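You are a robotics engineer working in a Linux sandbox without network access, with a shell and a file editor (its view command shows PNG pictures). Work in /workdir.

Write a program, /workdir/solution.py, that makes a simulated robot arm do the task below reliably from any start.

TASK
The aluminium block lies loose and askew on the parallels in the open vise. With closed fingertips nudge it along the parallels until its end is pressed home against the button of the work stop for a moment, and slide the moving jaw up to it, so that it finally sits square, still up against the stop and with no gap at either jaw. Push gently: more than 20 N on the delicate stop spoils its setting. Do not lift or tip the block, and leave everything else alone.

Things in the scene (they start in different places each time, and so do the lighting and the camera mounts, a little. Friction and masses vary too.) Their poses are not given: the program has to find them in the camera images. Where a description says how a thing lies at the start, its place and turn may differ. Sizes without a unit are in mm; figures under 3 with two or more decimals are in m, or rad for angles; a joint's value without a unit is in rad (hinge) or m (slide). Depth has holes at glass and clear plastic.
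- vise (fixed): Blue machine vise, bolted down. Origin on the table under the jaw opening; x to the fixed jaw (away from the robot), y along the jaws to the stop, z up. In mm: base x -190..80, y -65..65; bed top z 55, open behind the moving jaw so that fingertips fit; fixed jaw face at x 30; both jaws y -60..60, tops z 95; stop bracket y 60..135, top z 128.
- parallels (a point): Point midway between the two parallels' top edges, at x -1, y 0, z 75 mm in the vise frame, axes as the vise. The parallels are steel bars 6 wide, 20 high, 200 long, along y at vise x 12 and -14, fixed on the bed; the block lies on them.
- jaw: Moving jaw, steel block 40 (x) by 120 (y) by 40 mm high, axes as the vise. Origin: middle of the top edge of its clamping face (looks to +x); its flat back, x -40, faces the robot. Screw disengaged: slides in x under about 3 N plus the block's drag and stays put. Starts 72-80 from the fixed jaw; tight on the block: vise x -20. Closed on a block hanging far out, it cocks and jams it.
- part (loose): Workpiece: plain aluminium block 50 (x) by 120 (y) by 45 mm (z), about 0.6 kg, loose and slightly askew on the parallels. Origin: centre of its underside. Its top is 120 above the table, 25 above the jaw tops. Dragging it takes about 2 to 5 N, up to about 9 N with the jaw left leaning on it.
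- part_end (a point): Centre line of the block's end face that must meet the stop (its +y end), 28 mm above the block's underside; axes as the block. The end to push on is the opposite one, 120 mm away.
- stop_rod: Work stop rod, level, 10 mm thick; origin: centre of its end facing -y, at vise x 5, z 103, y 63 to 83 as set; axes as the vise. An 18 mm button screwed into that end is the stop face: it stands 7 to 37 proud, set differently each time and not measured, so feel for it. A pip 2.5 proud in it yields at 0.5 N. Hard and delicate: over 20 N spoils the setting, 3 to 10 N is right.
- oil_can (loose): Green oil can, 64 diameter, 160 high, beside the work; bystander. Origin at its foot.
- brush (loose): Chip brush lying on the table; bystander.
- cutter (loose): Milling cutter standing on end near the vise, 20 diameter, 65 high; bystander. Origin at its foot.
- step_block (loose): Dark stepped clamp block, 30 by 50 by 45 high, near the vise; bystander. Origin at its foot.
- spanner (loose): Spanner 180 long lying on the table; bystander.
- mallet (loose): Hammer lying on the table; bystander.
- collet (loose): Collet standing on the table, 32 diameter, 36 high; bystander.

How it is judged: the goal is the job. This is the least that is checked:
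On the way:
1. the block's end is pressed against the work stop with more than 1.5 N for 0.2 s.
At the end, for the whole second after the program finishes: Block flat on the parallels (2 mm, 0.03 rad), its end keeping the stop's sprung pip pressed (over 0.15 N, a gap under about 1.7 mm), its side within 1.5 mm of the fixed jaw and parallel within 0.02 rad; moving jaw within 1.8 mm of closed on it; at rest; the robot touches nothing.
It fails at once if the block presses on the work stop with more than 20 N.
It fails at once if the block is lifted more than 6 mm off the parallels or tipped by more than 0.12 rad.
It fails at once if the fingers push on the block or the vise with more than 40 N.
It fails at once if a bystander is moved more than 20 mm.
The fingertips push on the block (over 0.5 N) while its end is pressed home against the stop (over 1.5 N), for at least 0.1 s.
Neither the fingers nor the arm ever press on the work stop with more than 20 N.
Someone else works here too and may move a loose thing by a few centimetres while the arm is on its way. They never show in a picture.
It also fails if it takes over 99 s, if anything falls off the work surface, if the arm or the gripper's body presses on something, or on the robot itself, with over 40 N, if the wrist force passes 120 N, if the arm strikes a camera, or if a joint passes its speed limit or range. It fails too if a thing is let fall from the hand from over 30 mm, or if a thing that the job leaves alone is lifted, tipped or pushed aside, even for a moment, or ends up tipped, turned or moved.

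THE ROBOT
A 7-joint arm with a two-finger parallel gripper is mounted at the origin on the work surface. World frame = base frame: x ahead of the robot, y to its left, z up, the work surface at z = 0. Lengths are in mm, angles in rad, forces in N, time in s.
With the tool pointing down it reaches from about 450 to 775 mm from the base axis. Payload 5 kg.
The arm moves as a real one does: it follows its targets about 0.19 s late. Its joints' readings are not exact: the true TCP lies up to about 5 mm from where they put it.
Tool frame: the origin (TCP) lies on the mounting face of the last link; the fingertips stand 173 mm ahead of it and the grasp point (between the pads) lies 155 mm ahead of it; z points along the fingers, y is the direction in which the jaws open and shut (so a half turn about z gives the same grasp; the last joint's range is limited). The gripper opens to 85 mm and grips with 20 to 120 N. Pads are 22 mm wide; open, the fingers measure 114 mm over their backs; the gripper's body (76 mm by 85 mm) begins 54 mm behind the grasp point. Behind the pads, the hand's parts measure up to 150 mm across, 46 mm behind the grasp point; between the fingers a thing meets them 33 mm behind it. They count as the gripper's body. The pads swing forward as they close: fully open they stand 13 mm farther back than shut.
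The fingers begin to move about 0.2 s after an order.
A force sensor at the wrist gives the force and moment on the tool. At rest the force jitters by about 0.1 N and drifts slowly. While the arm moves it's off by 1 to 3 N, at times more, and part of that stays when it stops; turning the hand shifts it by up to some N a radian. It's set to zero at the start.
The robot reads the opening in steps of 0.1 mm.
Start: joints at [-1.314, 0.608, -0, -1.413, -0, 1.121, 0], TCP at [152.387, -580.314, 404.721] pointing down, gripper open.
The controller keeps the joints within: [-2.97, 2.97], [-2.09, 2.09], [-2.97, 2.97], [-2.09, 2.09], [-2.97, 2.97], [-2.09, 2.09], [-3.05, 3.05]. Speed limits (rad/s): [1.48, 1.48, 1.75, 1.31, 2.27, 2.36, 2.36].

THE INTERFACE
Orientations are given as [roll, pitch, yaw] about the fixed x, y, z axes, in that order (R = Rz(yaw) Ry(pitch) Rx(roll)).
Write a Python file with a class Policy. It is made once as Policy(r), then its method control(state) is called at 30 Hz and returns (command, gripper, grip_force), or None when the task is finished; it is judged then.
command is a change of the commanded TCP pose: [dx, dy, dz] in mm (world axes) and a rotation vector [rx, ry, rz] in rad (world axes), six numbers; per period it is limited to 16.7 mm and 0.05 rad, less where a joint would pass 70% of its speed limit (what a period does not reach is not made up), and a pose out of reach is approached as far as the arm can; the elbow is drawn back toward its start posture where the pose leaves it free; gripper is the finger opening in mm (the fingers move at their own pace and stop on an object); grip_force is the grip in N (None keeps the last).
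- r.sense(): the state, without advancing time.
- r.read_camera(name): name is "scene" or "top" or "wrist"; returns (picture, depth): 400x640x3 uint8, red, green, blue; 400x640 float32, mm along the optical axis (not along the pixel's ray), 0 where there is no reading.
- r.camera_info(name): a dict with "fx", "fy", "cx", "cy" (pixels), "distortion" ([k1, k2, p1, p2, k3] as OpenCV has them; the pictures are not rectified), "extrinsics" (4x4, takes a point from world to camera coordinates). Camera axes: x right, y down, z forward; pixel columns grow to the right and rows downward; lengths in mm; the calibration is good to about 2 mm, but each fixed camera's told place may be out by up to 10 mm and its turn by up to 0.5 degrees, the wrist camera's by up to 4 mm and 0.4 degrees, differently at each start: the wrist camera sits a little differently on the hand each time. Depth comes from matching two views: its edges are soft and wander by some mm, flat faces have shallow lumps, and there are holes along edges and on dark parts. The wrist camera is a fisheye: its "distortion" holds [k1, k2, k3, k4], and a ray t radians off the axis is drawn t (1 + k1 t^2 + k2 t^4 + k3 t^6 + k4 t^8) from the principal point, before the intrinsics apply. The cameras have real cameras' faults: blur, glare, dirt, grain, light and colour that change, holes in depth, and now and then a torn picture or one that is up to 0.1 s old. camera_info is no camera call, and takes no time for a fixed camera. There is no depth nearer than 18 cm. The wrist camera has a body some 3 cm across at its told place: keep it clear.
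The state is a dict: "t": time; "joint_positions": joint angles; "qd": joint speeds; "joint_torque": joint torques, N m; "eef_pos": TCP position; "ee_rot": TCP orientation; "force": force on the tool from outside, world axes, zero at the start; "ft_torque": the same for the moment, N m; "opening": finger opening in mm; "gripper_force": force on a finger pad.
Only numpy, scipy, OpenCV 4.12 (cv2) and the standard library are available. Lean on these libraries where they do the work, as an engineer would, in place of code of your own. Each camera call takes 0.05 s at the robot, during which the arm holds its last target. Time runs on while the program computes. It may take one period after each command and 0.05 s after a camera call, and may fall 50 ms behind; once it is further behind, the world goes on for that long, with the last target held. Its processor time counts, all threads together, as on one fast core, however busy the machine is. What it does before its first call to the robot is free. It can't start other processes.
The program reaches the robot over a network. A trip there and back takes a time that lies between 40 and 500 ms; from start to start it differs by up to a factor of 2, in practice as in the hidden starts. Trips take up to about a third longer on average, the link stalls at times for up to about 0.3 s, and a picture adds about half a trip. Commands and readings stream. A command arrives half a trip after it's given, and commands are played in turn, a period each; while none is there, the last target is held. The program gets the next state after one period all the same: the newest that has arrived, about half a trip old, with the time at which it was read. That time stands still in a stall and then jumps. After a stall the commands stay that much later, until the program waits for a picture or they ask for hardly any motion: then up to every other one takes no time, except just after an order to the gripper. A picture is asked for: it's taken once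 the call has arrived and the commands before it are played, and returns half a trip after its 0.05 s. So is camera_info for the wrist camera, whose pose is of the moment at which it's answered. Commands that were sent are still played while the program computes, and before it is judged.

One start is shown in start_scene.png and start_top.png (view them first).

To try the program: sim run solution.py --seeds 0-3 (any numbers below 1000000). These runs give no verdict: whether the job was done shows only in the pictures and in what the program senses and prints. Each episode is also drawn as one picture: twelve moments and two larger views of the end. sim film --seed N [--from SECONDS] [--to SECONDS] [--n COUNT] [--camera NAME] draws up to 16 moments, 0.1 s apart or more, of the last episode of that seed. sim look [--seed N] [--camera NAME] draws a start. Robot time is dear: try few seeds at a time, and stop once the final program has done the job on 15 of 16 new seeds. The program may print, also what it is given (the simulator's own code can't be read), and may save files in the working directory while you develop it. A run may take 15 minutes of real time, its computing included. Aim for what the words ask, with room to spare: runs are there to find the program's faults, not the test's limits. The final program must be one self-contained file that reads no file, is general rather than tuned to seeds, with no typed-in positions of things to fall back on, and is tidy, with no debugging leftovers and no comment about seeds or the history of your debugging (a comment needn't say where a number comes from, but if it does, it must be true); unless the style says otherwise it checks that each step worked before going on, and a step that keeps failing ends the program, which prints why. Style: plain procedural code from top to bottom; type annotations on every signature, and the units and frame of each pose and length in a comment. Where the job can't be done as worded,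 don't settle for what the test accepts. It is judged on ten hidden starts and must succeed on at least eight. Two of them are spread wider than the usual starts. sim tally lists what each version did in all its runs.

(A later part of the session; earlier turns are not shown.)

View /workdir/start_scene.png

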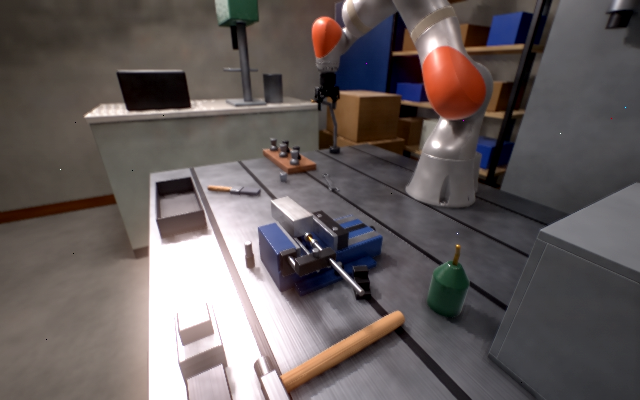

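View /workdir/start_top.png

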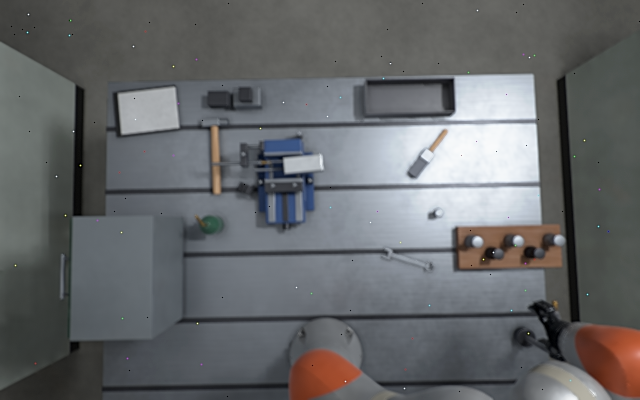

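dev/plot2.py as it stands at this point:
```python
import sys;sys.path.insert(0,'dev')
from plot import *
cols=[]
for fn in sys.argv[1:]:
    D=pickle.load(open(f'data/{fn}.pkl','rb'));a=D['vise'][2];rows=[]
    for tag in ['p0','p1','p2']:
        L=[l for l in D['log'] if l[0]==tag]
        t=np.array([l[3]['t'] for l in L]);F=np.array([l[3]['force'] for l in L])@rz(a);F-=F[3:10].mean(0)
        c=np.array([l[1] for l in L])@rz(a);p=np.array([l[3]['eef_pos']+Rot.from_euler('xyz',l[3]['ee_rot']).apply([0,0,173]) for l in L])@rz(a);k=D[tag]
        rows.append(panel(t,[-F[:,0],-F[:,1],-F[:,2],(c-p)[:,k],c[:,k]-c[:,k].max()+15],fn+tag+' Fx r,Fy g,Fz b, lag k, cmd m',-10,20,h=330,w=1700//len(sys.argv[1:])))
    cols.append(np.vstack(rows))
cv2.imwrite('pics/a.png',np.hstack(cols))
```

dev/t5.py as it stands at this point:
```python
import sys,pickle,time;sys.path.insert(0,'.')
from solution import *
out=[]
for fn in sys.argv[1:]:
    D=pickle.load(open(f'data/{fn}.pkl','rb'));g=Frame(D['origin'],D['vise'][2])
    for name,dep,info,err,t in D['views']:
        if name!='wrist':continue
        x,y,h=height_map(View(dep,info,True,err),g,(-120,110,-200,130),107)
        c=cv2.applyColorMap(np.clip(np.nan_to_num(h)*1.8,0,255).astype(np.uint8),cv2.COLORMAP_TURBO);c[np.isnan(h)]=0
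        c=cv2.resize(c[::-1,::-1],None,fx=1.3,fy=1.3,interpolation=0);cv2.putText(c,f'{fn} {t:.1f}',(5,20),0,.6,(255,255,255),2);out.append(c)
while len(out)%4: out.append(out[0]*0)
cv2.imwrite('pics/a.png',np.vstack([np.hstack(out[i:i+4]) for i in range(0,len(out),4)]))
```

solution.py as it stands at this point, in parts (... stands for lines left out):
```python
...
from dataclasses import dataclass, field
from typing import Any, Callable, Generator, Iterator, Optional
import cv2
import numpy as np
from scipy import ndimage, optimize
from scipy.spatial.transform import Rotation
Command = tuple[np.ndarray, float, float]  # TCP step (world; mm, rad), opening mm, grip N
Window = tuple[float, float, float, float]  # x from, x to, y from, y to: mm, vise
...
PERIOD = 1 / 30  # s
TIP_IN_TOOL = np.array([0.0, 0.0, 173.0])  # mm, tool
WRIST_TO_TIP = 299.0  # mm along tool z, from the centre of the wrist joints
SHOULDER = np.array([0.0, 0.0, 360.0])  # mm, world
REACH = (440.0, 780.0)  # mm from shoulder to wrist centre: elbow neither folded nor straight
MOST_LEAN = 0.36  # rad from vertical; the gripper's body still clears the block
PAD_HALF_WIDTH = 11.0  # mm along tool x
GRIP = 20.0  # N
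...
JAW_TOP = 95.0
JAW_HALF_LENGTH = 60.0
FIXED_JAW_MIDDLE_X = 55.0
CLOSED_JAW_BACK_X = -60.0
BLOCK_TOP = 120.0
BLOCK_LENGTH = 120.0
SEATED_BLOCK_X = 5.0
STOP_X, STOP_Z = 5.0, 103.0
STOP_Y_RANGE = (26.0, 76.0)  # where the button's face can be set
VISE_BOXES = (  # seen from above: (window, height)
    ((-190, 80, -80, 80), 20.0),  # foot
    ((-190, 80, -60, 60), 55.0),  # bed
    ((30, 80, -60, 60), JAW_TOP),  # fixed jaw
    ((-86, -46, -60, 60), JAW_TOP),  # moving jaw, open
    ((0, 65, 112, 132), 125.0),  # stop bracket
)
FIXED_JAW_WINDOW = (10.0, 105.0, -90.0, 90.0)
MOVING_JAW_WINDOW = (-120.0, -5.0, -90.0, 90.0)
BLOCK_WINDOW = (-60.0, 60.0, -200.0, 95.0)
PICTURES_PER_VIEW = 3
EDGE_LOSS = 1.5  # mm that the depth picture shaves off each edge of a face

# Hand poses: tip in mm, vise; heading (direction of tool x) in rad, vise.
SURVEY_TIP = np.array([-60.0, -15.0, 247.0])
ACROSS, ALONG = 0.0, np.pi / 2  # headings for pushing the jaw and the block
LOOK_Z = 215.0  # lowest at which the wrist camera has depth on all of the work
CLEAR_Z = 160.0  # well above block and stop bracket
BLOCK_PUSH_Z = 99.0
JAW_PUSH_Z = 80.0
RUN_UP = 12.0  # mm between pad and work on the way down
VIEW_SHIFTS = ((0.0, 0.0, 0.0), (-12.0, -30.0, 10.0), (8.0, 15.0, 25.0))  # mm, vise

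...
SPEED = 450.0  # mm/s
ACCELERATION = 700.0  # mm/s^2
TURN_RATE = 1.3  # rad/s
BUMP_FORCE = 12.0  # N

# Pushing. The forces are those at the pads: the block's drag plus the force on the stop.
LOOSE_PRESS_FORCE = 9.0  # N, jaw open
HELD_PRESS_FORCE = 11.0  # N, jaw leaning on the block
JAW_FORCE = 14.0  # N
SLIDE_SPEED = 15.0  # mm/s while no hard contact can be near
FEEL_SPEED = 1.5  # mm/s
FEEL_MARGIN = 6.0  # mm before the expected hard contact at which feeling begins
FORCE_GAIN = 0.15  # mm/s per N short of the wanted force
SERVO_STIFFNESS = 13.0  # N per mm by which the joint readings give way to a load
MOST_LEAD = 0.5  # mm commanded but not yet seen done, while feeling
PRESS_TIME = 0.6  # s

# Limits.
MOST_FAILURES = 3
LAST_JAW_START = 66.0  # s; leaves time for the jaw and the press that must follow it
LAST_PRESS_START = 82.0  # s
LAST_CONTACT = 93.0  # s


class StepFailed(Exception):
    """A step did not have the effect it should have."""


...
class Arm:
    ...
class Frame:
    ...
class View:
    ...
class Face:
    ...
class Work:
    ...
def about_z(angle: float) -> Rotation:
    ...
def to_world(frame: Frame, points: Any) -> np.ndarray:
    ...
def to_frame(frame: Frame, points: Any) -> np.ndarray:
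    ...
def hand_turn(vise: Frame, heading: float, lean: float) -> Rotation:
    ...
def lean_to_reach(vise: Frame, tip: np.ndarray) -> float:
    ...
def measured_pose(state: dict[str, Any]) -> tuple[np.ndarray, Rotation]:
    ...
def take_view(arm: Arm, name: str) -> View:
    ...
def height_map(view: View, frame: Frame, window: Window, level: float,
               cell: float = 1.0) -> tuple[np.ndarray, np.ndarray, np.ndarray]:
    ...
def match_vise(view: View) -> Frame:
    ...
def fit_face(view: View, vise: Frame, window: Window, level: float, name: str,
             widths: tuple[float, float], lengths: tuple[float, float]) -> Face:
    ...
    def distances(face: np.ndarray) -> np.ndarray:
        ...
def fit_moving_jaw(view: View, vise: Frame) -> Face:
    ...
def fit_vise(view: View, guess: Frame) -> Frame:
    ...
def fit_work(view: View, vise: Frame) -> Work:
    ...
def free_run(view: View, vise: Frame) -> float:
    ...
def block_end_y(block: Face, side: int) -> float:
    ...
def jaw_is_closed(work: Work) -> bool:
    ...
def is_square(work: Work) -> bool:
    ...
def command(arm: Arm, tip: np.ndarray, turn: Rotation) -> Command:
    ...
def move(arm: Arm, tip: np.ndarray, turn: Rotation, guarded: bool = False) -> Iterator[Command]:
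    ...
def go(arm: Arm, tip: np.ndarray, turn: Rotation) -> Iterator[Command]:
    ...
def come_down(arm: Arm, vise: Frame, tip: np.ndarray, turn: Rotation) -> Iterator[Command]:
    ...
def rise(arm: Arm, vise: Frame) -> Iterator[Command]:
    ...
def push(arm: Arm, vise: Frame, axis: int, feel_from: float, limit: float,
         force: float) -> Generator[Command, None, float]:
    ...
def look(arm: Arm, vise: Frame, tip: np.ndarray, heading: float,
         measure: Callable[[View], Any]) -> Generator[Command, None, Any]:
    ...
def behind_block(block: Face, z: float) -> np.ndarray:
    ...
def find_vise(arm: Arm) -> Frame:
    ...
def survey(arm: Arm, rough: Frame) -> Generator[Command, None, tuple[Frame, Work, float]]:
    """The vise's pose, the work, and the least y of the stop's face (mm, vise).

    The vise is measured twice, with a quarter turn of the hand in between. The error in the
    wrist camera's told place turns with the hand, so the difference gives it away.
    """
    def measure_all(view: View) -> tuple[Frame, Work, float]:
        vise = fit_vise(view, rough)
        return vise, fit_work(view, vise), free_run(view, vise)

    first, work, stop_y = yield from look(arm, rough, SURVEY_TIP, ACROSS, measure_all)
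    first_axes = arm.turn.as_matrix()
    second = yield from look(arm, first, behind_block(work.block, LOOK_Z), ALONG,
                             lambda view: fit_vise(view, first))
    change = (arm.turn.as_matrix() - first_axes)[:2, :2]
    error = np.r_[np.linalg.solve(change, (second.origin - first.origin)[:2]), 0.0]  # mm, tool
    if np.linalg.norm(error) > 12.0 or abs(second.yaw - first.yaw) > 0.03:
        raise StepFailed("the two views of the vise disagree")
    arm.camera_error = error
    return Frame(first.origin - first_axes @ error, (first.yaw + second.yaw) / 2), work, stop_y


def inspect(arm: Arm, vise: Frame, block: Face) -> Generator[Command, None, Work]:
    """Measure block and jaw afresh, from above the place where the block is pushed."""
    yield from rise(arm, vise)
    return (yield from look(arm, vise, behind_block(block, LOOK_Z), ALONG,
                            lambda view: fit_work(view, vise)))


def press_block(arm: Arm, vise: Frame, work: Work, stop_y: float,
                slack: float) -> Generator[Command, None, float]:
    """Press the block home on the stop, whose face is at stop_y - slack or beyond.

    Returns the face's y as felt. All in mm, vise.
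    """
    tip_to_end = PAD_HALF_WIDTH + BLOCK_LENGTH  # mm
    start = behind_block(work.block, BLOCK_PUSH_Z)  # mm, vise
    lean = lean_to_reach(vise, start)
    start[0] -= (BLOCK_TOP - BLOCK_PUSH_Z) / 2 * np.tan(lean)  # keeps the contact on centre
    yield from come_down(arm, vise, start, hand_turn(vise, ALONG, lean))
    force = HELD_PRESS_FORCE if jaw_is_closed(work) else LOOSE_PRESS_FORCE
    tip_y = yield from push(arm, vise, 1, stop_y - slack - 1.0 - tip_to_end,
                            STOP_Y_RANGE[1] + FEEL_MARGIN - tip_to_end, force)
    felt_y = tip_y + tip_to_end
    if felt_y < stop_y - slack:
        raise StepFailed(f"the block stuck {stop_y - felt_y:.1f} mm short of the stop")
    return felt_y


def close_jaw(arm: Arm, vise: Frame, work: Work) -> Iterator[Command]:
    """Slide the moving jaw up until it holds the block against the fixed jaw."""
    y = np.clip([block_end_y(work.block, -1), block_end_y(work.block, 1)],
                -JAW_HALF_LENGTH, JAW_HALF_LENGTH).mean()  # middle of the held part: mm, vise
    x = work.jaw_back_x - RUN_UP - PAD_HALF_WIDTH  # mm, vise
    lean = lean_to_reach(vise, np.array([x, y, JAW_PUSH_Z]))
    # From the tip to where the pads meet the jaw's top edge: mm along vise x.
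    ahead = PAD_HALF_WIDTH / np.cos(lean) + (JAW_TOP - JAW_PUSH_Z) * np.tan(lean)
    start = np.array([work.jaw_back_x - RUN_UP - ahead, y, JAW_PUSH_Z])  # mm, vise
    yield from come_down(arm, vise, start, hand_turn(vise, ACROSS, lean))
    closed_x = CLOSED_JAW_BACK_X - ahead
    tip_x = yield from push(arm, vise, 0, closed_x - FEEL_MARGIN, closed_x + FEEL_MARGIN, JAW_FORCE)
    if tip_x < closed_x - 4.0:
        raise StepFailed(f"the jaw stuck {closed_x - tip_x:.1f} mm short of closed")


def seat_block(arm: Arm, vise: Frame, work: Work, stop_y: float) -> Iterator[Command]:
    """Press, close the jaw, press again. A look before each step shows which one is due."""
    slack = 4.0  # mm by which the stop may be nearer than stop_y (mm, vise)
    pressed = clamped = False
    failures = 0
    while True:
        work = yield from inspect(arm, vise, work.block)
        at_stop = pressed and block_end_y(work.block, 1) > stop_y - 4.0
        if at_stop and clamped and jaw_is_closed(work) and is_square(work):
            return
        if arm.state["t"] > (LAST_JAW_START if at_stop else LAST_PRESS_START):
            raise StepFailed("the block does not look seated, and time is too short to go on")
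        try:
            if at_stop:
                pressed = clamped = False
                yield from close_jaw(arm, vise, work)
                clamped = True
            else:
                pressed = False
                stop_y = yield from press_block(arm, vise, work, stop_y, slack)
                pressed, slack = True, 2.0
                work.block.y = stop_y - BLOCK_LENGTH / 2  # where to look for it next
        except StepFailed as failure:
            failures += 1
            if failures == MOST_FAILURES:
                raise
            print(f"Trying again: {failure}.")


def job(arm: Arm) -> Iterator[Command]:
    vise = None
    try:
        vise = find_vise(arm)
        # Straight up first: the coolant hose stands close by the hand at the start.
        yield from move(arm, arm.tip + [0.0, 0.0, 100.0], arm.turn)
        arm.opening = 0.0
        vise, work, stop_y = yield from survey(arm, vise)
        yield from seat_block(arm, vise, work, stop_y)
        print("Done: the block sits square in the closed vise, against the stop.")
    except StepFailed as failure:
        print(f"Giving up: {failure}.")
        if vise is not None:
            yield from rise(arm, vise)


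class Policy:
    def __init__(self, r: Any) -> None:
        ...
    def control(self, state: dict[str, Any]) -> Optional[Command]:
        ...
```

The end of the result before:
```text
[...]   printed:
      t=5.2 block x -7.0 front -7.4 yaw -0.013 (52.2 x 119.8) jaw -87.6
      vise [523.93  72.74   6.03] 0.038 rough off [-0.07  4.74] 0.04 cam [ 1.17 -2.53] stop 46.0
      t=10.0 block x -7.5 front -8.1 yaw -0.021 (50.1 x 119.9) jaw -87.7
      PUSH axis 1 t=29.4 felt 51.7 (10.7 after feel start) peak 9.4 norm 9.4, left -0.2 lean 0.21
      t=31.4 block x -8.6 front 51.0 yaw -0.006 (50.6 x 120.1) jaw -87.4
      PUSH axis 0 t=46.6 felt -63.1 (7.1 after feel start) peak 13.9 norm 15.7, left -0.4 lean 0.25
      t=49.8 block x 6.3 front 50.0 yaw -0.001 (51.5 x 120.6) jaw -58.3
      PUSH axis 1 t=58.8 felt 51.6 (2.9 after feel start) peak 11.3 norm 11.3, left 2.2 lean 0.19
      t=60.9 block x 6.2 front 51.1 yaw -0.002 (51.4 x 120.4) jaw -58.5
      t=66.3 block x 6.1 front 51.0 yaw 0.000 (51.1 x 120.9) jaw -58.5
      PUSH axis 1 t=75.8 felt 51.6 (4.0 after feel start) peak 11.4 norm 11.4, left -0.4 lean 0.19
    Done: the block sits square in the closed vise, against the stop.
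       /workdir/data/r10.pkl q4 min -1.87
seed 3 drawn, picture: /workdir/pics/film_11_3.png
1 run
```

```bash
cd /workdir; sed -i "s/for tag in \['p0','p1','p2'\]/for tag in [k for k in ['p0','p1','p2','p3'] if k in D]/" dev/plot2.py; python3 dev/plot2.py r10
```

View /workdir/pics/a.png

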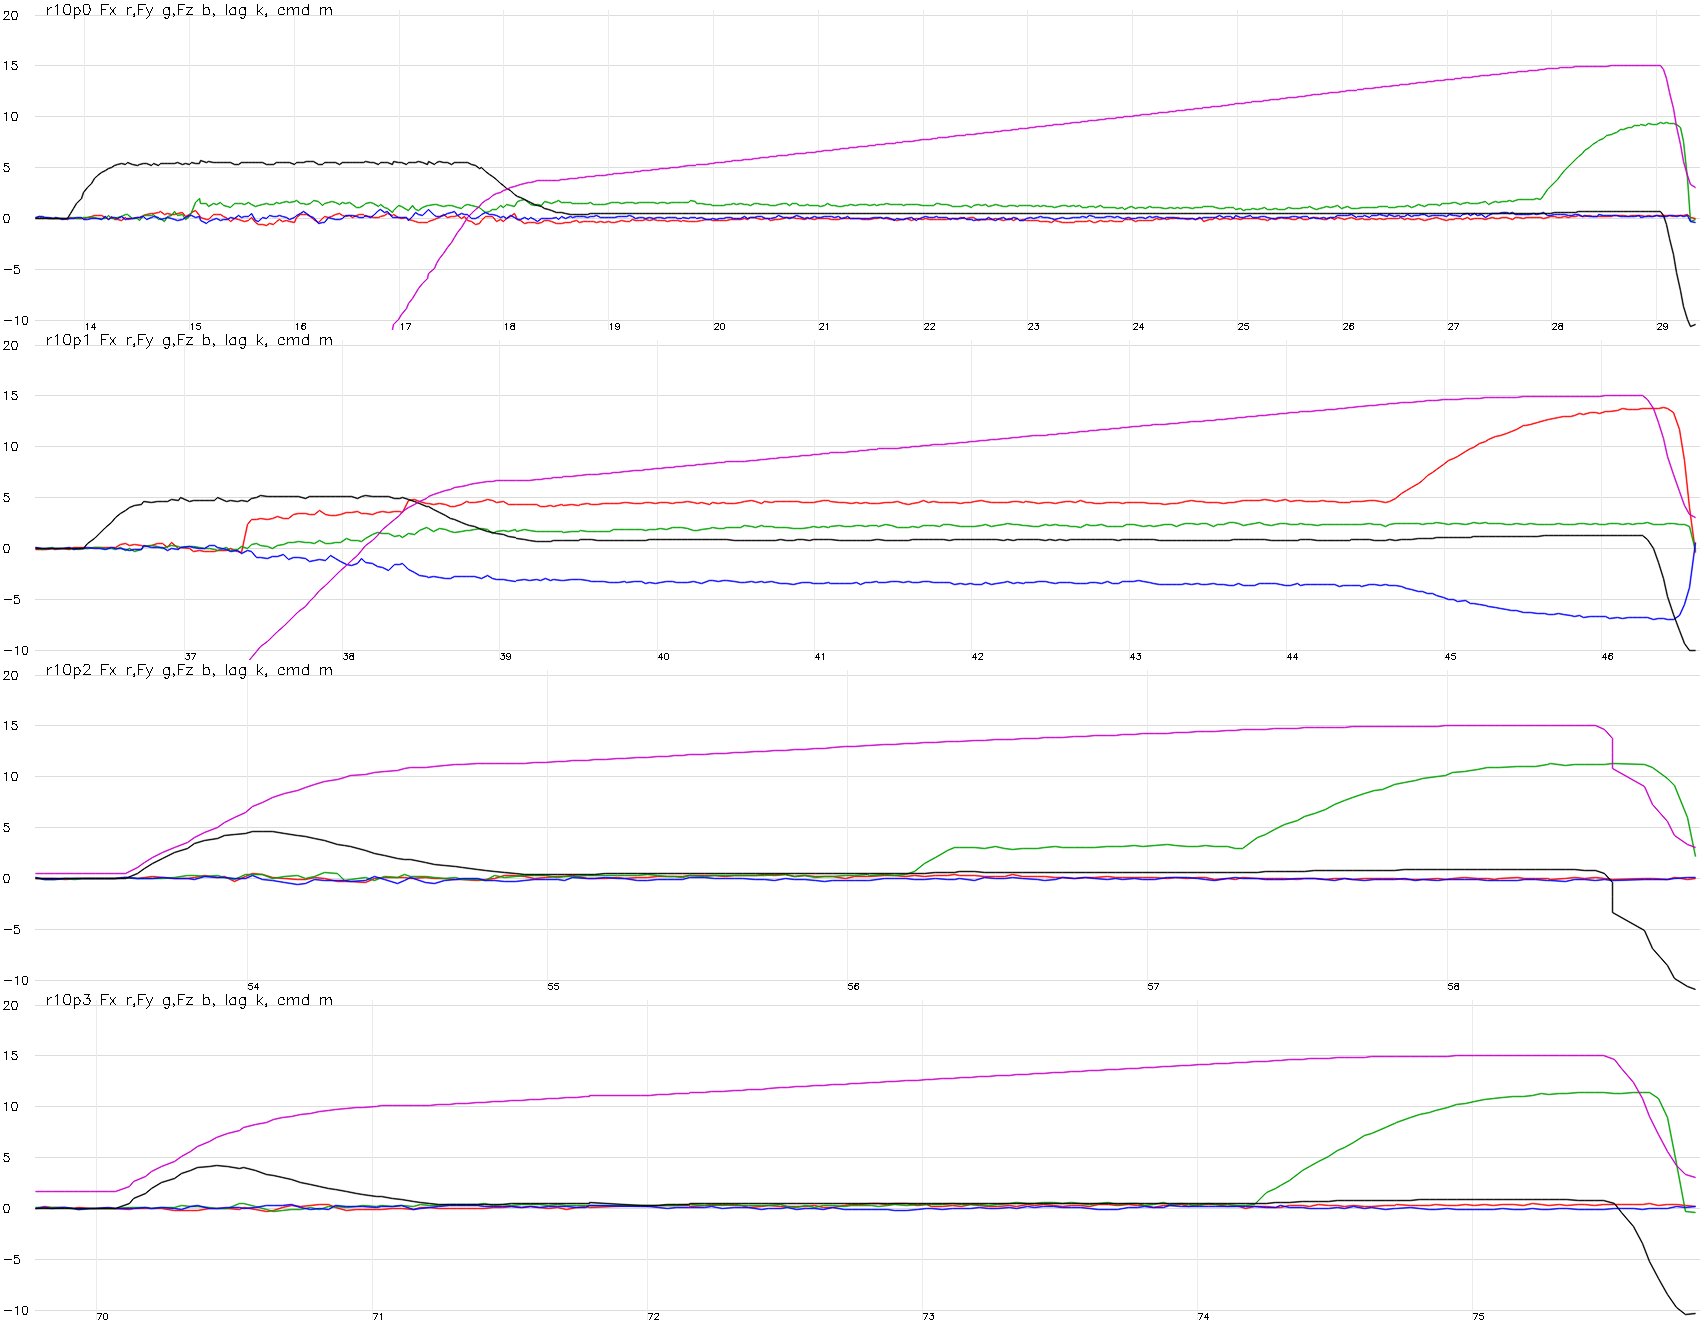

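```bash
cd /workdir; python3 - <<'E'
s=open('solution.py').read()
def rep(a,b):
    global s
    assert s.count(a)==1,a
    s=s.replace(a,b)
a=s.index('    def measure_all');b=s.index('def inspect')
s=s[:a]+'''    def measure_all(view: View) -> tuple[Frame, Work, float]:
        vise = fit_vise(view, rough)
        return vise, fit_work(view, vise), free_run(view, vise)

    first, work, stop_y = yield from look(arm, rough, SURVEY_TIP, ACROSS, measure_all)
    first_axes = arm.turn.as_matrix()

    def measure_again(view: View) -> Frame:
        vise = fit_vise(view, first)
        if np.linalg.norm(vise.origin - first.origin) > 16.0 or abs(vise.yaw - first.yaw) > 0.035:
            raise StepFailed("the second view of the vise disagrees with the first")
        return vise

    second = yield from look(arm, first, behind_block(work.block, LOOK_Z), ALONG, measure_again)
    change = (arm.turn.as_matrix() - first_axes)[:2, :2]
    arm.camera_error[:2] = np.linalg.solve(change, (second.origin - first.origin)[:2])
    origin = first.origin - first_axes @ arm.camera_error  # mm, world
    return Frame(origin, (first.yaw + second.yaw) / 2), work, stop_y


'''+s[b:]
rep('''    return felt_y
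''','''    print(f"Block pressed home with {force:.0f} N; the stop is at vise y {felt_y:.1f} mm.")
    return felt_y
''')
rep('''mm short of closed")
''','''mm short of closed")
    print(f"Jaw closed with {JAW_FORCE:.0f} N; its back is at vise x {tip_x + ahead:.1f} mm.")
''')
a=s.index('def seat_block');b=s.index('def job')
s=s[:a]+'''def seat_block(arm: Arm, vise: Frame, work: Work, stop_y: float) -> Generator[Command, None, Work]:
    """Press, close the jaw, press again. A look before each step shows which one is due.

    The stop's face is taken to be near stop_y (mm, vise). Returns the work as last seen.
    """
    slack = SEEN_STOP_SLACK
    pressed = clamped = False  # as felt; moving the jaw undoes a press
    failures = 0
    while arm.state["t"] < LAST_CONTACT:
        try:
            work = yield from inspect(arm, vise, work.block)
            at_stop = pressed and block_end_y(work.block, 1) > stop_y - 4.0
            if at_stop and clamped and jaw_is_closed(work) and is_square(work):
                return work
            if arm.state["t"] > (LAST_JAW_START if at_stop else LAST_PRESS_START):
                break
            pressed = False
            if at_stop:
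                clamped = False
                yield from close_jaw(arm, vise, work)
                clamped = True
            else:
                stop_y = yield from press_block(arm, vise, work, stop_y, slack)
                pressed, slack = True, FELT_STOP_SLACK
                work.block.y = stop_y - BLOCK_LENGTH / 2  # where to look for it next
        except StepFailed as failure:
            failures += 1
            if failures == MOST_FAILURES:
                raise
            print(f"Trying again: {failure}.")
    raise StepFailed("the block is not seen to be seated, and time is too short to go on")


'''+s[b:]
rep('''        yield from seat_block(arm, vise, work, stop_y)
        print("Done: the block sits square in the closed vise, against the stop.")
''','''        work = yield from seat_block(arm, vise, work, stop_y)
        print(f"Done: block seen at vise x {work.block.x:.1f} mm, end at y "
              f"{block_end_y(work.block, 1):.1f} mm, turned {work.block.yaw:.3f} rad; "
              f"jaw's back at x {work.jaw_back_x:.1f} mm.")
''')
rep('''FEEL_MARGIN = 6.0  # mm before the expected hard contact at which feeling begins
''','''JAW_SLACK = 6.0  # mm either side of the closed jaw's expected place that are felt through
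SEEN_STOP_SLACK = 4.0  # mm by which the stop may be nearer than it was seen
FELT_STOP_SLACK = 2.0  # mm by which it may be nearer than it was felt
''')
rep("STOP_Y_RANGE[1] + FEEL_MARGIN - tip_to_end","STOP_Y_RANGE[1] + 6.0 - tip_to_end")
rep("closed_x - FEEL_MARGIN, closed_x + FEEL_MARGIN","closed_x - JAW_SLACK, closed_x + JAW_SLACK")
rep("LAST_JAW_START = 66.0","LAST_JAW_START = 64.0")
rep("LAST_CONTACT = 93.0","LAST_CONTACT = 90.0")
rep("LAST_PRESS_START = 82.0","LAST_PRESS_START = 81.0")
rep("LOOK_Z = 215.0  # lowest at which the wrist camera has depth on all of the work","LOOK_Z = 215.0  # high enough for the wrist camera to have depth on block and jaws")
open('solution.py','w').write(s)
E
cat > dev/t7.py <<'E'
import sys,pickle,time;sys.path.insert(0,'.')
from solution import *
out=[]
for fn in ['r6','r8','r9','r10']:
    D=pickle.load(open(f'data/{fn}.pkl','rb'));g=Frame(D['origin'],D['vise'][2]);col=[]
    for name,dep,info,err,t in D['views'][:2]:
        x,y,h=height_map(View(dep,info,name=='wrist',err),g,(-150,200,-220,200),100)
        c=cv2.applyColorMap(np.clip(np.nan_to_num(h)*1.8,0,255).astype(np.uint8),cv2.COLORMAP_TURBO);c[np.isnan(h)]=0
        col.append(c[::-1,::-1])
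    out.append(np.vstack(col))
cv2.imwrite('pics/a.png',np.hstack(out))
E
python3 dev/t7.py; awk 'length>100' solution.py; cat solution.py
```

View /workdir/pics/a.png

```text
"""Seat a block in a machine vise: against the work stop, square between the jaws.

The top camera finds the vise roughly; the wrist camera measures vise, block and stop. With
the edges of the closed pads the arm then presses the block home, slides the jaw up to it,
and presses it home once more, since squaring the block can draw its end off the stop.

Units: mm, rad, N, s. "World" is the robot's base frame. "Vise" is the vise frame: origin on
the table under the jaw opening, x to the fixed jaw, y to the stop, z up. "Tip" is the point
between the ends of the closed fingertips.
"""
from dataclasses import dataclass, field
from typing import Any, Callable, Generator, Iterator, Optional

import cv2
import numpy as np
from scipy import ndimage, optimize
from scipy.spatial.transform import Rotation

Command = tuple[np.ndarray, float, float]  # TCP step (world; mm, rad), opening mm, grip N
Window = tuple[float, float, float, float]  # x from, x to, y from, y to: mm, vise

# Robot.
PERIOD = 1 / 30  # s
TIP_IN_TOOL = np.array([0.0, 0.0, 173.0])  # mm, tool
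WRIST_TO_TIP = 299.0  # mm along tool z, from the centre of the wrist joints
SHOULDER = np.array([0.0, 0.0, 360.0])  # mm, world
REACH = (440.0, 780.0)  # mm from shoulder to wrist centre: elbow neither folded nor straight
MOST_LEAN = 0.36  # rad from vertical; the gripper's body still clears the block
PAD_HALF_WIDTH = 11.0  # mm along tool x
GRIP = 20.0  # N

# Vise and block: mm, vise.
JAW_TOP = 95.0
JAW_HALF_LENGTH = 60.0
FIXED_JAW_MIDDLE_X = 55.0
CLOSED_JAW_BACK_X = -60.0
BLOCK_TOP = 120.0
BLOCK_LENGTH = 120.0
SEATED_BLOCK_X = 5.0
STOP_X, STOP_Z = 5.0, 103.0
STOP_Y_RANGE = (26.0, 76.0)  # where the button's face can be set
VISE_BOXES = (  # seen from above: (window, height)
    ((-190, 80, -80, 80), 20.0),  # foot
    ((-190, 80, -60, 60), 55.0),  # bed
    ((30, 80, -60, 60), JAW_TOP),  # fixed jaw
    ((-86, -46, -60, 60), JAW_TOP),  # moving jaw, open
    ((0, 65, 112, 132), 125.0),  # stop bracket
)
FIXED_JAW_WINDOW = (10.0, 105.0, -90.0, 90.0)
MOVING_JAW_WINDOW = (-120.0, -5.0, -90.0, 90.0)
BLOCK_WINDOW = (-60.0, 60.0, -200.0, 95.0)
PICTURES_PER_VIEW = 3
EDGE_LOSS = 1.5  # mm that the depth picture shaves off each edge of a face

# Hand poses: tip in mm, vise; heading (direction of tool x) in rad, vise.
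SURVEY_TIP = np.array([-60.0, -15.0, 247.0])
ACROSS, ALONG = 0.0, np.pi / 2  # headings for pushing the jaw and the block
LOOK_Z = 215.0  # high enough for the wrist camera to have depth on block and jaws
CLEAR_Z = 160.0  # well above block and stop bracket
BLOCK_PUSH_Z = 99.0
JAW_PUSH_Z = 80.0
RUN_UP = 12.0  # mm between pad and work on the way down
VIEW_SHIFTS = ((0.0, 0.0, 0.0), (-12.0, -30.0, 10.0), (8.0, 15.0, 25.0))  # mm, vise

# Free motion.
SPEED = 450.0  # mm/s
ACCELERATION = 700.0  # mm/s^2
TURN_RATE = 1.3  # rad/s
BUMP_FORCE = 12.0  # N

# Pushing. The forces are those at the pads: the block's drag plus the force on the stop.
LOOSE_PRESS_FORCE = 9.0  # N, jaw open
HELD_PRESS_FORCE = 11.0  # N, jaw leaning on the block
JAW_FORCE = 14.0  # N
SLIDE_SPEED = 15.0  # mm/s while no hard contact can be near
FEEL_SPEED = 1.5  # mm/s
JAW_SLACK = 6.0  # mm either side of the closed jaw's expected place that are felt through
SEEN_STOP_SLACK = 4.0  # mm by which the stop may be nearer than it was seen
FELT_STOP_SLACK = 2.0  # mm by which it may be nearer than it was felt
FORCE_GAIN = 0.15  # mm/s per N short of the wanted force
SERVO_STIFFNESS = 13.0  # N per mm by which the joint readings give way to a load
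MOST_LEAD = 0.5  # mm commanded but not yet seen done, while feeling
PRESS_TIME = 0.6  # s

# Limits.
MOST_FAILURES = 3
LAST_JAW_START = 64.0  # s; leaves time for the jaw and the press that must follow it
LAST_PRESS_START = 81.0  # s
LAST_CONTACT = 90.0  # s


class StepFailed(Exception):
    """A step did not have the effect it should have."""


@dataclass
class Arm:
    robot: Any
    state: dict[str, Any]  # newest readings
    tip: np.ndarray  # commanded, mm, world
    turn: Rotation  # commanded, tool to world
    opening: float  # commanded, mm
    camera_error: np.ndarray = field(default_factory=lambda: np.zeros(3))  # mm, tool


@dataclass
class Frame:
    origin: np.ndarray  # mm, world
    yaw: float  # rad, world


@dataclass
class View:
    depth: np.ndarray  # mm along the optical axis, NaN in holes
    info: dict[str, Any]  # as camera_info gives it
    fisheye: bool
    error: np.ndarray  # told minus true place of the camera: mm, world


@dataclass
class Face:
    """A level rectangle: mm and rad, vise."""
    x: float
    y: float
    yaw: float
    width: float  # along its x
    length: float  # along its y


@dataclass
class Work:
    block: Face
    jaw_back_x: float  # mm, vise


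# ---------------------------------------------------------------- frames

def about_z(angle: float) -> Rotation:
    return Rotation.from_euler("z", angle)


def to_world(frame: Frame, points: Any) -> np.ndarray:
    """Points in mm: from the frame to world."""
    return frame.origin + about_z(frame.yaw).apply(points)


def to_frame(frame: Frame, points: Any) -> np.ndarray:
    """Points in mm: from world to the frame."""
    return about_z(-frame.yaw).apply(points - frame.origin)


def hand_turn(vise: Frame, heading: float, lean: float) -> Rotation:
    """Tool to world: fingers down, tool x along heading, wrist leant to +x (rad, vise)."""
    return about_z(vise.yaw) * Rotation.from_euler("xzy", [np.pi, heading, lean])


def lean_to_reach(vise: Frame, tip: np.ndarray) -> float:
    """The least lean (rad, to vise +x) that brings tip (mm, vise) within easy reach."""
    leans = np.array(sorted(np.linspace(-MOST_LEAN, MOST_LEAN, 73), key=abs))
    wrists = tip + WRIST_TO_TIP * np.column_stack([np.sin(leans), 0 * leans, np.cos(leans)])
    spans = np.linalg.norm(to_world(vise, wrists) - SHOULDER, axis=1)
    return float(leans[np.abs(spans - np.clip(spans, *REACH)).argmin()])


def measured_pose(state: dict[str, Any]) -> tuple[np.ndarray, Rotation]:
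    """Tip (mm, world) and turn (tool to world) according to the joint readings."""
    turn = Rotation.from_euler("xyz", state["ee_rot"])
    return state["eef_pos"] + turn.apply(TIP_IN_TOOL), turn


# ---------------------------------------------------------------- seeing

def take_view(arm: Arm, name: str) -> View:
    """The mean of a few depth pictures: the holes differ from one to the next."""
    pictures = np.array([arm.robot.read_camera(name)[1] for _ in range(PICTURES_PER_VIEW)])
    depth = np.ma.masked_equal(pictures, 0).mean(axis=0).filled(np.nan).astype(np.float32)
    on_hand = name == "wrist"
    error = arm.turn.apply(arm.camera_error) if on_hand else np.zeros(3)
    return View(depth, arm.robot.camera_info(name), on_hand, error)


def height_map(view: View, frame: Frame, window: Window, level: float,
               cell: float = 1.0) -> tuple[np.ndarray, np.ndarray, np.ndarray]:
    """A grid x, y on the plane z = level and the height seen through each node, NaN in holes.

    All in mm, in the frame. Faces that lie at the level appear free of perspective.
    """
    x, y = np.mgrid[window[0]:window[1]:cell, window[2]:window[3]:cell]
    nodes = np.column_stack([x.ravel(), y.ravel(), np.full(x.size, level)])
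    info = view.info
    turn, shift = info["extrinsics"][:3, :3], info["extrinsics"][:3, 3]
    rays = (to_world(frame, nodes) + view.error) @ turn.T + shift  # mm, camera
    matrix = np.array([[info["fx"], 0, info["cx"]], [0, info["fy"], info["cy"]], [0, 0, 1]])
    project = cv2.fisheye.projectPoints if view.fisheye else cv2.projectPoints
    pixels, _ = project(rays[:, None], np.zeros(3), np.zeros(3), matrix,
                        np.asarray(info["distortion"], float))
    depth = cv2.remap(view.depth, pixels.reshape(*x.shape, 2).astype(np.float32), None,
                      cv2.INTER_NEAREST, borderValue=np.nan)
    camera_z = to_frame(frame, -turn.T @ shift - view.error)[2]
    return x, y, camera_z + (level - camera_z) * depth / rays[:, 2].reshape(x.shape)


def match_vise(view: View) -> Frame:
    """The vise's rough pose: where its outline best matches the heights on the table."""
    cell, radius = 4.0, 232.0  # mm
    table = (100.0, 1000.0, -560.0, 560.0)  # mm, world
    x, y, heights = height_map(view, Frame(np.zeros(3), 0.0), table, 75.0, cell)
    nearest = ndimage.distance_transform_edt(np.isnan(heights), return_distances=False,
                                             return_indices=True)
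    heights = np.clip(heights[tuple(nearest)], 0, 160).astype(np.float32)
    offsets = np.mgrid[-radius:radius:cell, -radius:radius:cell]  # mm from the origin, world
    best_cost, best = np.inf, None
    for yaw in np.arange(-0.8, 0.81, 0.05):
        u, v = np.tensordot(about_z(-yaw).as_matrix()[:2, :2], offsets, 1)  # mm, vise
        model = np.zeros(u.shape, np.float32)
        for (x0, x1, y0, y1), top in VISE_BOXES:
            model[(u > x0) & (u < x1) & (v > y0) & (v < y1)] = top
        around = (u > -210) & (u < 105) & (v > -100) & (v < 145)
        mask = (around & ((u < -42) | (u > 30))).astype(np.float32)  # not block and rod
        cost = cv2.matchTemplate(heights, model, cv2.TM_SQDIFF, mask=mask) / mask.sum()
        corner = np.unravel_index(cost.argmin(), cost.shape)
        if cost[corner] < best_cost:
            origin = np.array([x[corner] + radius, y[corner] + radius, 0.0])
            best_cost, best = cost[corner], Frame(origin, float(yaw))
    if np.sqrt(best_cost) > 30.0:
        raise StepFailed("nothing in the top picture has the shape of the vise")
    return best


def fit_face(view: View, vise: Frame, window: Window, level: float, name: str,
             widths: tuple[float, float], lengths: tuple[float, float]) -> Face:
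    """The top face at z = level in the window, if its size is in the ranges (mm, vise)."""
    x, y, heights = height_map(view, vise, window, level)
    mask = ndimage.binary_closing(np.abs(heights - level) < 6.0, np.ones((3, 3)))
    mask = ndimage.binary_fill_holes(mask).astype(np.uint8)
    body = cv2.morphologyEx(mask, cv2.MORPH_OPEN, np.ones((9, 9)), borderValue=0)
    mask &= cv2.dilate(body, np.ones((5, 5)))  # drops the soft edges of other things
    contours, _ = cv2.findContours(mask, cv2.RETR_EXTERNAL, cv2.CHAIN_APPROX_NONE)
    if not contours:
        raise StepFailed(f"the {name} is not in sight")
    border = np.vstack(contours)[:, 0]
    hull = cv2.convexHull(border)
    # Holes in the depth cut notches into the border; only what is near the hull is true edge.
    columns, rows = border[[cv2.pointPolygonTest(hull, p, True) < 3.0 for p in border.tolist()]].T
    outline = np.column_stack([x[rows, columns], y[rows, columns]])

    def distances(face: np.ndarray) -> np.ndarray:
        local = (outline - face[:2]) @ about_z(face[2]).as_matrix()[:2, :2]
        return (np.abs(local) - face[3:] / 2).max(axis=1)

    low, high = np.percentile(outline, [2, 98], axis=0)
    fit = optimize.least_squares(distances, np.r_[(low + high) / 2, 0.0, high - low],
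                                 loss="cauchy", x_scale=[1, 1, 0.02, 1, 1])
    face = Face(*fit.x[:3], *(fit.x[3:] + 2 * EDGE_LOSS))
    if (np.mean(np.abs(fit.fun) < 1.5) < 0.55 or not widths[0] < face.width < widths[1]
            or not lengths[0] < face.length < lengths[1]):
        raise StepFailed(f"the {name} is not seen whole ({face.width:.0f} by {face.length:.0f} mm)")
    return face


def fit_moving_jaw(view: View, vise: Frame) -> Face:
    # The block can hide a strip along the clamping face.
    return fit_face(view, vise, MOVING_JAW_WINDOW, JAW_TOP, "moving jaw", (30, 46), (114, 125))


def fit_vise(view: View, guess: Frame) -> Frame:
    """The vise's pose from the tops of its jaws."""
    _, _, heights = height_map(view, guess, (40.0, 70.0, -40.0, 40.0), JAW_TOP)
    tops = heights[np.abs(heights - JAW_TOP) < 18.0]
    if tops.size < 0.3 * heights.size:
        raise StepFailed("the fixed jaw is not where the top camera put it")
    guess = Frame(guess.origin + [0.0, 0.0, np.median(tops) - JAW_TOP], guess.yaw)
    # The stop bracket lengthens the fixed jaw, so y comes from the moving jaw.
    fixed = fit_face(view, guess, FIXED_JAW_WINDOW, JAW_TOP, "fixed jaw", (44, 56), (112, 180))
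    moving = fit_moving_jaw(view, guess)
    if abs(fixed.yaw - moving.yaw) > 0.03:
        raise StepFailed("the jaws do not look parallel")
    yaw = (fixed.yaw + moving.yaw) / 2
    middles = about_z(-yaw).apply([[fixed.x, fixed.y, 0.0], [moving.x, moving.y, 0.0]])
    origin = about_z(yaw).apply([middles[0, 0] - FIXED_JAW_MIDDLE_X, middles[1, 1], 0.0])
    return Frame(to_world(guess, origin), guess.yaw + yaw)


def fit_work(view: View, vise: Frame) -> Work:
    block = fit_face(view, vise, BLOCK_WINDOW, BLOCK_TOP, "block", (45, 56), (114, 126))
    jaw = fit_moving_jaw(view, vise)
    return Work(block, jaw.x - jaw.width / 2)


def free_run(view: View, vise: Frame) -> float:
    """The y (mm, vise) up to which the way to the stop is seen to be free.

    Holes in the depth just before the first raised part count as part of the stop, so the
    button's face is no nearer than this.
    """
    lane = (STOP_X - 6, STOP_X + 7, STOP_Y_RANGE[0] - 4, STOP_Y_RANGE[1] + 1)
    _, y, heights = height_map(view, vise, lane, STOP_Z + 4)
    raised = np.mean(heights > STOP_Z - 6, axis=0) > 0.25
    free = np.mean(heights < STOP_Z - 13, axis=0) > 0.7
    free &= np.cumsum(raised) == 0
    return float(y[0, free].max(initial=lane[2])) + 1.0


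def block_end_y(block: Face, side: int) -> float:
    """The y (mm, vise) of the block's end toward the stop (side 1) or away from it (-1)."""
    return block.y + side * BLOCK_LENGTH / 2


def jaw_is_closed(work: Work) -> bool:
    return work.jaw_back_x > CLOSED_JAW_BACK_X - 2.5


def is_square(work: Work) -> bool:
    return work.block.x > SEATED_BLOCK_X - 2.0 and abs(work.block.yaw) < 0.025


# ---------------------------------------------------------------- moving

def command(arm: Arm, tip: np.ndarray, turn: Rotation) -> Command:
    """One period's command, to bring the target to tip (mm, world) and turn."""
    shift = (tip - turn.apply(TIP_IN_TOOL)) - (arm.tip - arm.turn.apply(TIP_IN_TOOL))
    twist = (turn * arm.turn.inv()).as_rotvec()
    arm.tip, arm.turn = tip, turn
    return np.r_[shift, twist], arm.opening, GRIP


def move(arm: Arm, tip: np.ndarray, turn: Rotation, guarded: bool = False) -> Iterator[Command]:
    """Ease to tip (mm, world) and turn, on an arc round the base. Guarded: fail on a bump."""
    start, end = (np.array([np.hypot(p[0], p[1]), np.arctan2(p[1], p[0]), p[2]])
                  for p in (arm.tip, tip))  # radius mm, bearing rad, height mm: world
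    length = np.linalg.norm((end - start) * [1, max(start[0], end[0]), 1])  # mm
    first_turn, twist = arm.turn, (turn * arm.turn.inv()).as_rotvec()
    duration = max(1.5 * length / SPEED, np.sqrt(6 * length / ACCELERATION),
                   1.5 * np.linalg.norm(twist) / TURN_RATE)
    first_force = np.array(arm.state["force"])
    for phase in np.linspace(0, 1, int(duration / PERIOD) + 2)[1:]:
        if guarded and np.linalg.norm(arm.state["force"] - first_force) > BUMP_FORCE:
            raise StepFailed("the hand bumped into something")
        share = phase * phase * (3 - 2 * phase)
        radius, bearing, z = start + share * (end - start)
        yield command(arm, np.array([radius * np.cos(bearing), radius * np.sin(bearing), z]),
                      Rotation.from_rotvec(share * twist) * first_turn)


def go(arm: Arm, tip: np.ndarray, turn: Rotation) -> Iterator[Command]:
    """Move to tip (mm, world) and turn, and wait until the arm has got there."""
    for _ in range(3):
        yield from move(arm, tip, turn, guarded=True)
        for _ in range(int(2.0 / PERIOD)):
            actual_tip, actual_turn = measured_pose(arm.state)
            if (np.linalg.norm(actual_tip - tip) < 0.2
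                    and (actual_turn * turn.inv()).magnitude() < 0.002):
                return
            yield command(arm, tip, turn)
        # The controller dropped part of the motion: its target is where the arm now rests.
        arm.tip, arm.turn = measured_pose(arm.state)
    raise StepFailed("the arm does not reach its pose")


def come_down(arm: Arm, vise: Frame, tip: np.ndarray, turn: Rotation) -> Iterator[Command]:
    """Reach tip (mm, vise) from straight above."""
    yield from go(arm, to_world(vise, [tip[0], tip[1], CLEAR_Z]), turn)
    yield from go(arm, to_world(vise, tip), turn)


def rise(arm: Arm, vise: Frame) -> Iterator[Command]:
    """Lift the hand straight up until it is clear of the work."""
    lift = CLEAR_Z - to_frame(vise, arm.tip)[2]  # mm
    if lift > 0:
        yield from move(arm, arm.tip + [0.0, 0.0, lift], arm.turn)


def push(arm: Arm, vise: Frame, axis: int, feel_from: float, limit: float,
         force: float) -> Generator[Command, None, float]:
    """Push along a vise axis (0: x, 1: y) until the work resists with force (N), then let go.

    The tip slides briskly to feel_from and feels its way from there, at most to limit. Returns
    where it stood while pressing. All three are in mm along that axis, vise.
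    """
    if arm.state["opening"] > 2.0:
        raise StepFailed("the fingers are not closed")
    direction = about_z(vise.yaw).apply(np.eye(3)[axis])  # world
    at_rest = []
    for _ in range(10):
        yield command(arm, arm.tip, arm.turn)
        at_rest.append(np.array(arm.state["force"]))
    zero = np.mean(at_rest[3:], axis=0)  # N, world

    pressed_since, trouble = None, None
    while True:
        now = arm.state["t"]
        load = (zero - arm.state["force"]) @ direction  # N
        target = to_frame(vise, arm.tip)[axis]
        actual = to_frame(vise, measured_pose(arm.state)[0])[axis]
        if load < force - 1.5:
            pressed_since = None
        elif pressed_since is None:
            pressed_since = now
        elif now - pressed_since > PRESS_TIME:
            break
        if actual > limit:
            trouble = "the push met no resistance where it should have"
        elif now > LAST_CONTACT:
            trouble = "time ran out during a push"
        elif np.linalg.norm(arm.state["force"] - zero) > 2.2 * force:
            trouble = "the push met too much force"
        if trouble:
            break
        if target < feel_from and pressed_since is None:
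            speed = min(SLIDE_SPEED, FEEL_SPEED + 3.0 * (feel_from - target))
        else:
            speed = min(FEEL_SPEED, FORCE_GAIN * (force - load))
            # Motion still under way turns into force on contact, however slow the link is.
            if target - actual - load / SERVO_STIFFNESS > MOST_LEAD:
                speed = min(speed, 0.0)
        yield command(arm, arm.tip + speed * PERIOD * direction, arm.turn)

    yield from move(arm, arm.tip - RUN_UP * direction, arm.turn)
    if trouble:
        raise StepFailed(trouble)
    return float(actual)


# ---------------------------------------------------------------- the steps of the job

def look(arm: Arm, vise: Frame, tip: np.ndarray, heading: float,
         measure: Callable[[View], Any]) -> Generator[Command, None, Any]:
    """measure(view) from tip (mm, vise) at heading (rad, vise), or else from close by."""
    for shift in VIEW_SHIFTS:
        turn = hand_turn(vise, heading, lean_to_reach(vise, tip + shift))
        yield from go(arm, to_world(vise, tip + shift), turn)
        try:
            return measure(take_view(arm, "wrist"))
        except StepFailed as failure:
            reason = failure
    raise StepFailed(f"from {len(VIEW_SHIFTS)} viewpoints, {reason}")


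def behind_block(block: Face, z: float) -> np.ndarray:
    """The tip (mm, vise) a run-up short of the block, in line with its centre, at height z."""
    return np.array([block.x, block_end_y(block, -1) - RUN_UP - PAD_HALF_WIDTH, z])


def find_vise(arm: Arm) -> Frame:
    for _ in range(MOST_FAILURES - 1):
        try:
            return match_vise(take_view(arm, "top"))
        except StepFailed as failure:
            print(f"Looking again: {failure}.")
    return match_vise(take_view(arm, "top"))


def survey(arm: Arm, rough: Frame) -> Generator[Command, None, tuple[Frame, Work, float]]:
    """The vise's pose, the work, and the least y of the stop's face (mm, vise).

    The vise is measured twice, with a quarter turn of the hand in between. The error in the
    wrist camera's told place turns with the hand, so the difference gives it away.
    """
    def measure_all(view: View) -> tuple[Frame, Work, float]:
        vise = fit_vise(view, rough)
        return vise, fit_work(view, vise), free_run(view, vise)

    first, work, stop_y = yield from look(arm, rough, SURVEY_TIP, ACROSS, measure_all)
    first_axes = arm.turn.as_matrix()

    def measure_again(view: View) -> Frame:
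        vise = fit_vise(view, first)
        if np.linalg.norm(vise.origin - first.origin) > 16.0 or abs(vise.yaw - first.yaw) > 0.035:
            raise StepFailed("the second view of the vise disagrees with the first")
        return vise

    second = yield from look(arm, first, behind_block(work.block, LOOK_Z), ALONG, measure_again)
    change = (arm.turn.as_matrix() - first_axes)[:2, :2]
    arm.camera_error[:2] = np.linalg.solve(change, (second.origin - first.origin)[:2])
    origin = first.origin - first_axes @ arm.camera_error  # mm, world
    return Frame(origin, (first.yaw + second.yaw) / 2), work, stop_y


def inspect(arm: Arm, vise: Frame, block: Face) -> Generator[Command, None, Work]:
    """Measure block and jaw afresh, from above the place where the block is pushed."""
    yield from rise(arm, vise)
    return (yield from look(arm, vise, behind_block(block, LOOK_Z), ALONG,
                            lambda view: fit_work(view, vise)))


def press_block(arm: Arm, vise: Frame, work: Work, stop_y: float,
                slack: float) -> Generator[Command, None, float]:
    """Press the block home on the stop, whose face is at stop_y - slack or beyond.

    Returns the face's y as felt. All in mm, vise.
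    """
    tip_to_end = PAD_HALF_WIDTH + BLOCK_LENGTH  # mm
    start = behind_block(work.block, BLOCK_PUSH_Z)  # mm, vise
    lean = lean_to_reach(vise, start)
    start[0] -= (BLOCK_TOP - BLOCK_PUSH_Z) / 2 * np.tan(lean)  # keeps the contact on centre
    yield from come_down(arm, vise, start, hand_turn(vise, ALONG, lean))
    force = HELD_PRESS_FORCE if jaw_is_closed(work) else LOOSE_PRESS_FORCE
    tip_y = yield from push(arm, vise, 1, stop_y - slack - 1.0 - tip_to_end,
                            STOP_Y_RANGE[1] + 6.0 - tip_to_end, force)
    felt_y = tip_y + tip_to_end
    if felt_y < stop_y - slack:
        raise StepFailed(f"the block stuck {stop_y - felt_y:.1f} mm short of the stop")
    print(f"Block pressed home with {force:.0f} N; the stop is at vise y {felt_y:.1f} mm.")
    return felt_y


def close_jaw(arm: Arm, vise: Frame, work: Work) -> Iterator[Command]:
    """Slide the moving jaw up until it holds the block against the fixed jaw."""
    y = np.clip([block_end_y(work.block, -1), block_end_y(work.block, 1)],
                -JAW_HALF_LENGTH, JAW_HALF_LENGTH).mean()  # middle of the held part: mm, vise
    x = work.jaw_back_x - RUN_UP - PAD_HALF_WIDTH  # mm, vise
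    lean = lean_to_reach(vise, np.array([x, y, JAW_PUSH_Z]))
    # From the tip to where the pads meet the jaw's top edge: mm along vise x.
    ahead = PAD_HALF_WIDTH / np.cos(lean) + (JAW_TOP - JAW_PUSH_Z) * np.tan(lean)
    start = np.array([work.jaw_back_x - RUN_UP - ahead, y, JAW_PUSH_Z])  # mm, vise
    yield from come_down(arm, vise, start, hand_turn(vise, ACROSS, lean))
    closed_x = CLOSED_JAW_BACK_X - ahead
    tip_x = yield from push(arm, vise, 0, closed_x - JAW_SLACK, closed_x + JAW_SLACK, JAW_FORCE)
    if tip_x < closed_x - 4.0:
        raise StepFailed(f"the jaw stuck {closed_x - tip_x:.1f} mm short of closed")
    print(f"Jaw closed with {JAW_FORCE:.0f} N; its back is at vise x {tip_x + ahead:.1f} mm.")


def seat_block(arm: Arm, vise: Frame, work: Work, stop_y: float) -> Generator[Command, None, Work]:
    """Press, close the jaw, press again. A look before each step shows which one is due.

    The stop's face is taken to be near stop_y (mm, vise). Returns the work as last seen.
    """
    slack = SEEN_STOP_SLACK
    pressed = clamped = False  # as felt; moving the jaw undoes a press
    failures = 0
    while arm.state["t"] < LAST_CONTACT:
        try:
            work = yield from inspect(arm, vise, work.block)
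            at_stop = pressed and block_end_y(work.block, 1) > stop_y - 4.0
            if at_stop and clamped and jaw_is_closed(work) and is_square(work):
                return work
            if arm.state["t"] > (LAST_JAW_START if at_stop else LAST_PRESS_START):
                break
            pressed = False
            if at_stop:
                clamped = False
                yield from close_jaw(arm, vise, work)
                clamped = True
            else:
                stop_y = yield from press_block(arm, vise, work, stop_y, slack)
                pressed, slack = True, FELT_STOP_SLACK
                work.block.y = stop_y - BLOCK_LENGTH / 2  # where to look for it next
        except StepFailed as failure:
            failures += 1
            if failures == MOST_FAILURES:
                raise
            print(f"Trying again: {failure}.")
    raise StepFailed("the block is not seen to be seated, and time is too short to go on")


def job(arm: Arm) -> Iterator[Command]:
    vise = None
    try:
        vise = find_vise(arm)
        # Straight up first: the coolant hose stands close by the hand at the start.
        yield from move(arm, arm.tip + [0.0, 0.0, 100.0], arm.turn)
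        arm.opening = 0.0
        vise, work, stop_y = yield from survey(arm, vise)
        work = yield from seat_block(arm, vise, work, stop_y)
        print(f"Done: block seen at vise x {work.block.x:.1f} mm, end at y "
              f"{block_end_y(work.block, 1):.1f} mm, turned {work.block.yaw:.3f} rad; "
              f"jaw's back at x {work.jaw_back_x:.1f} mm.")
    except StepFailed as failure:
        print(f"Giving up: {failure}.")
        if vise is not None:
            yield from rise(arm, vise)


class Policy:
    def __init__(self, r: Any) -> None:
        state = r.sense()
        self.arm = Arm(r, state, *measured_pose(state), state["opening"])
        self.commands = job(self.arm)

    def control(self, state: dict[str, Any]) -> Optional[Command]:
        self.arm.state = state
        return next(self.commands, None)
```

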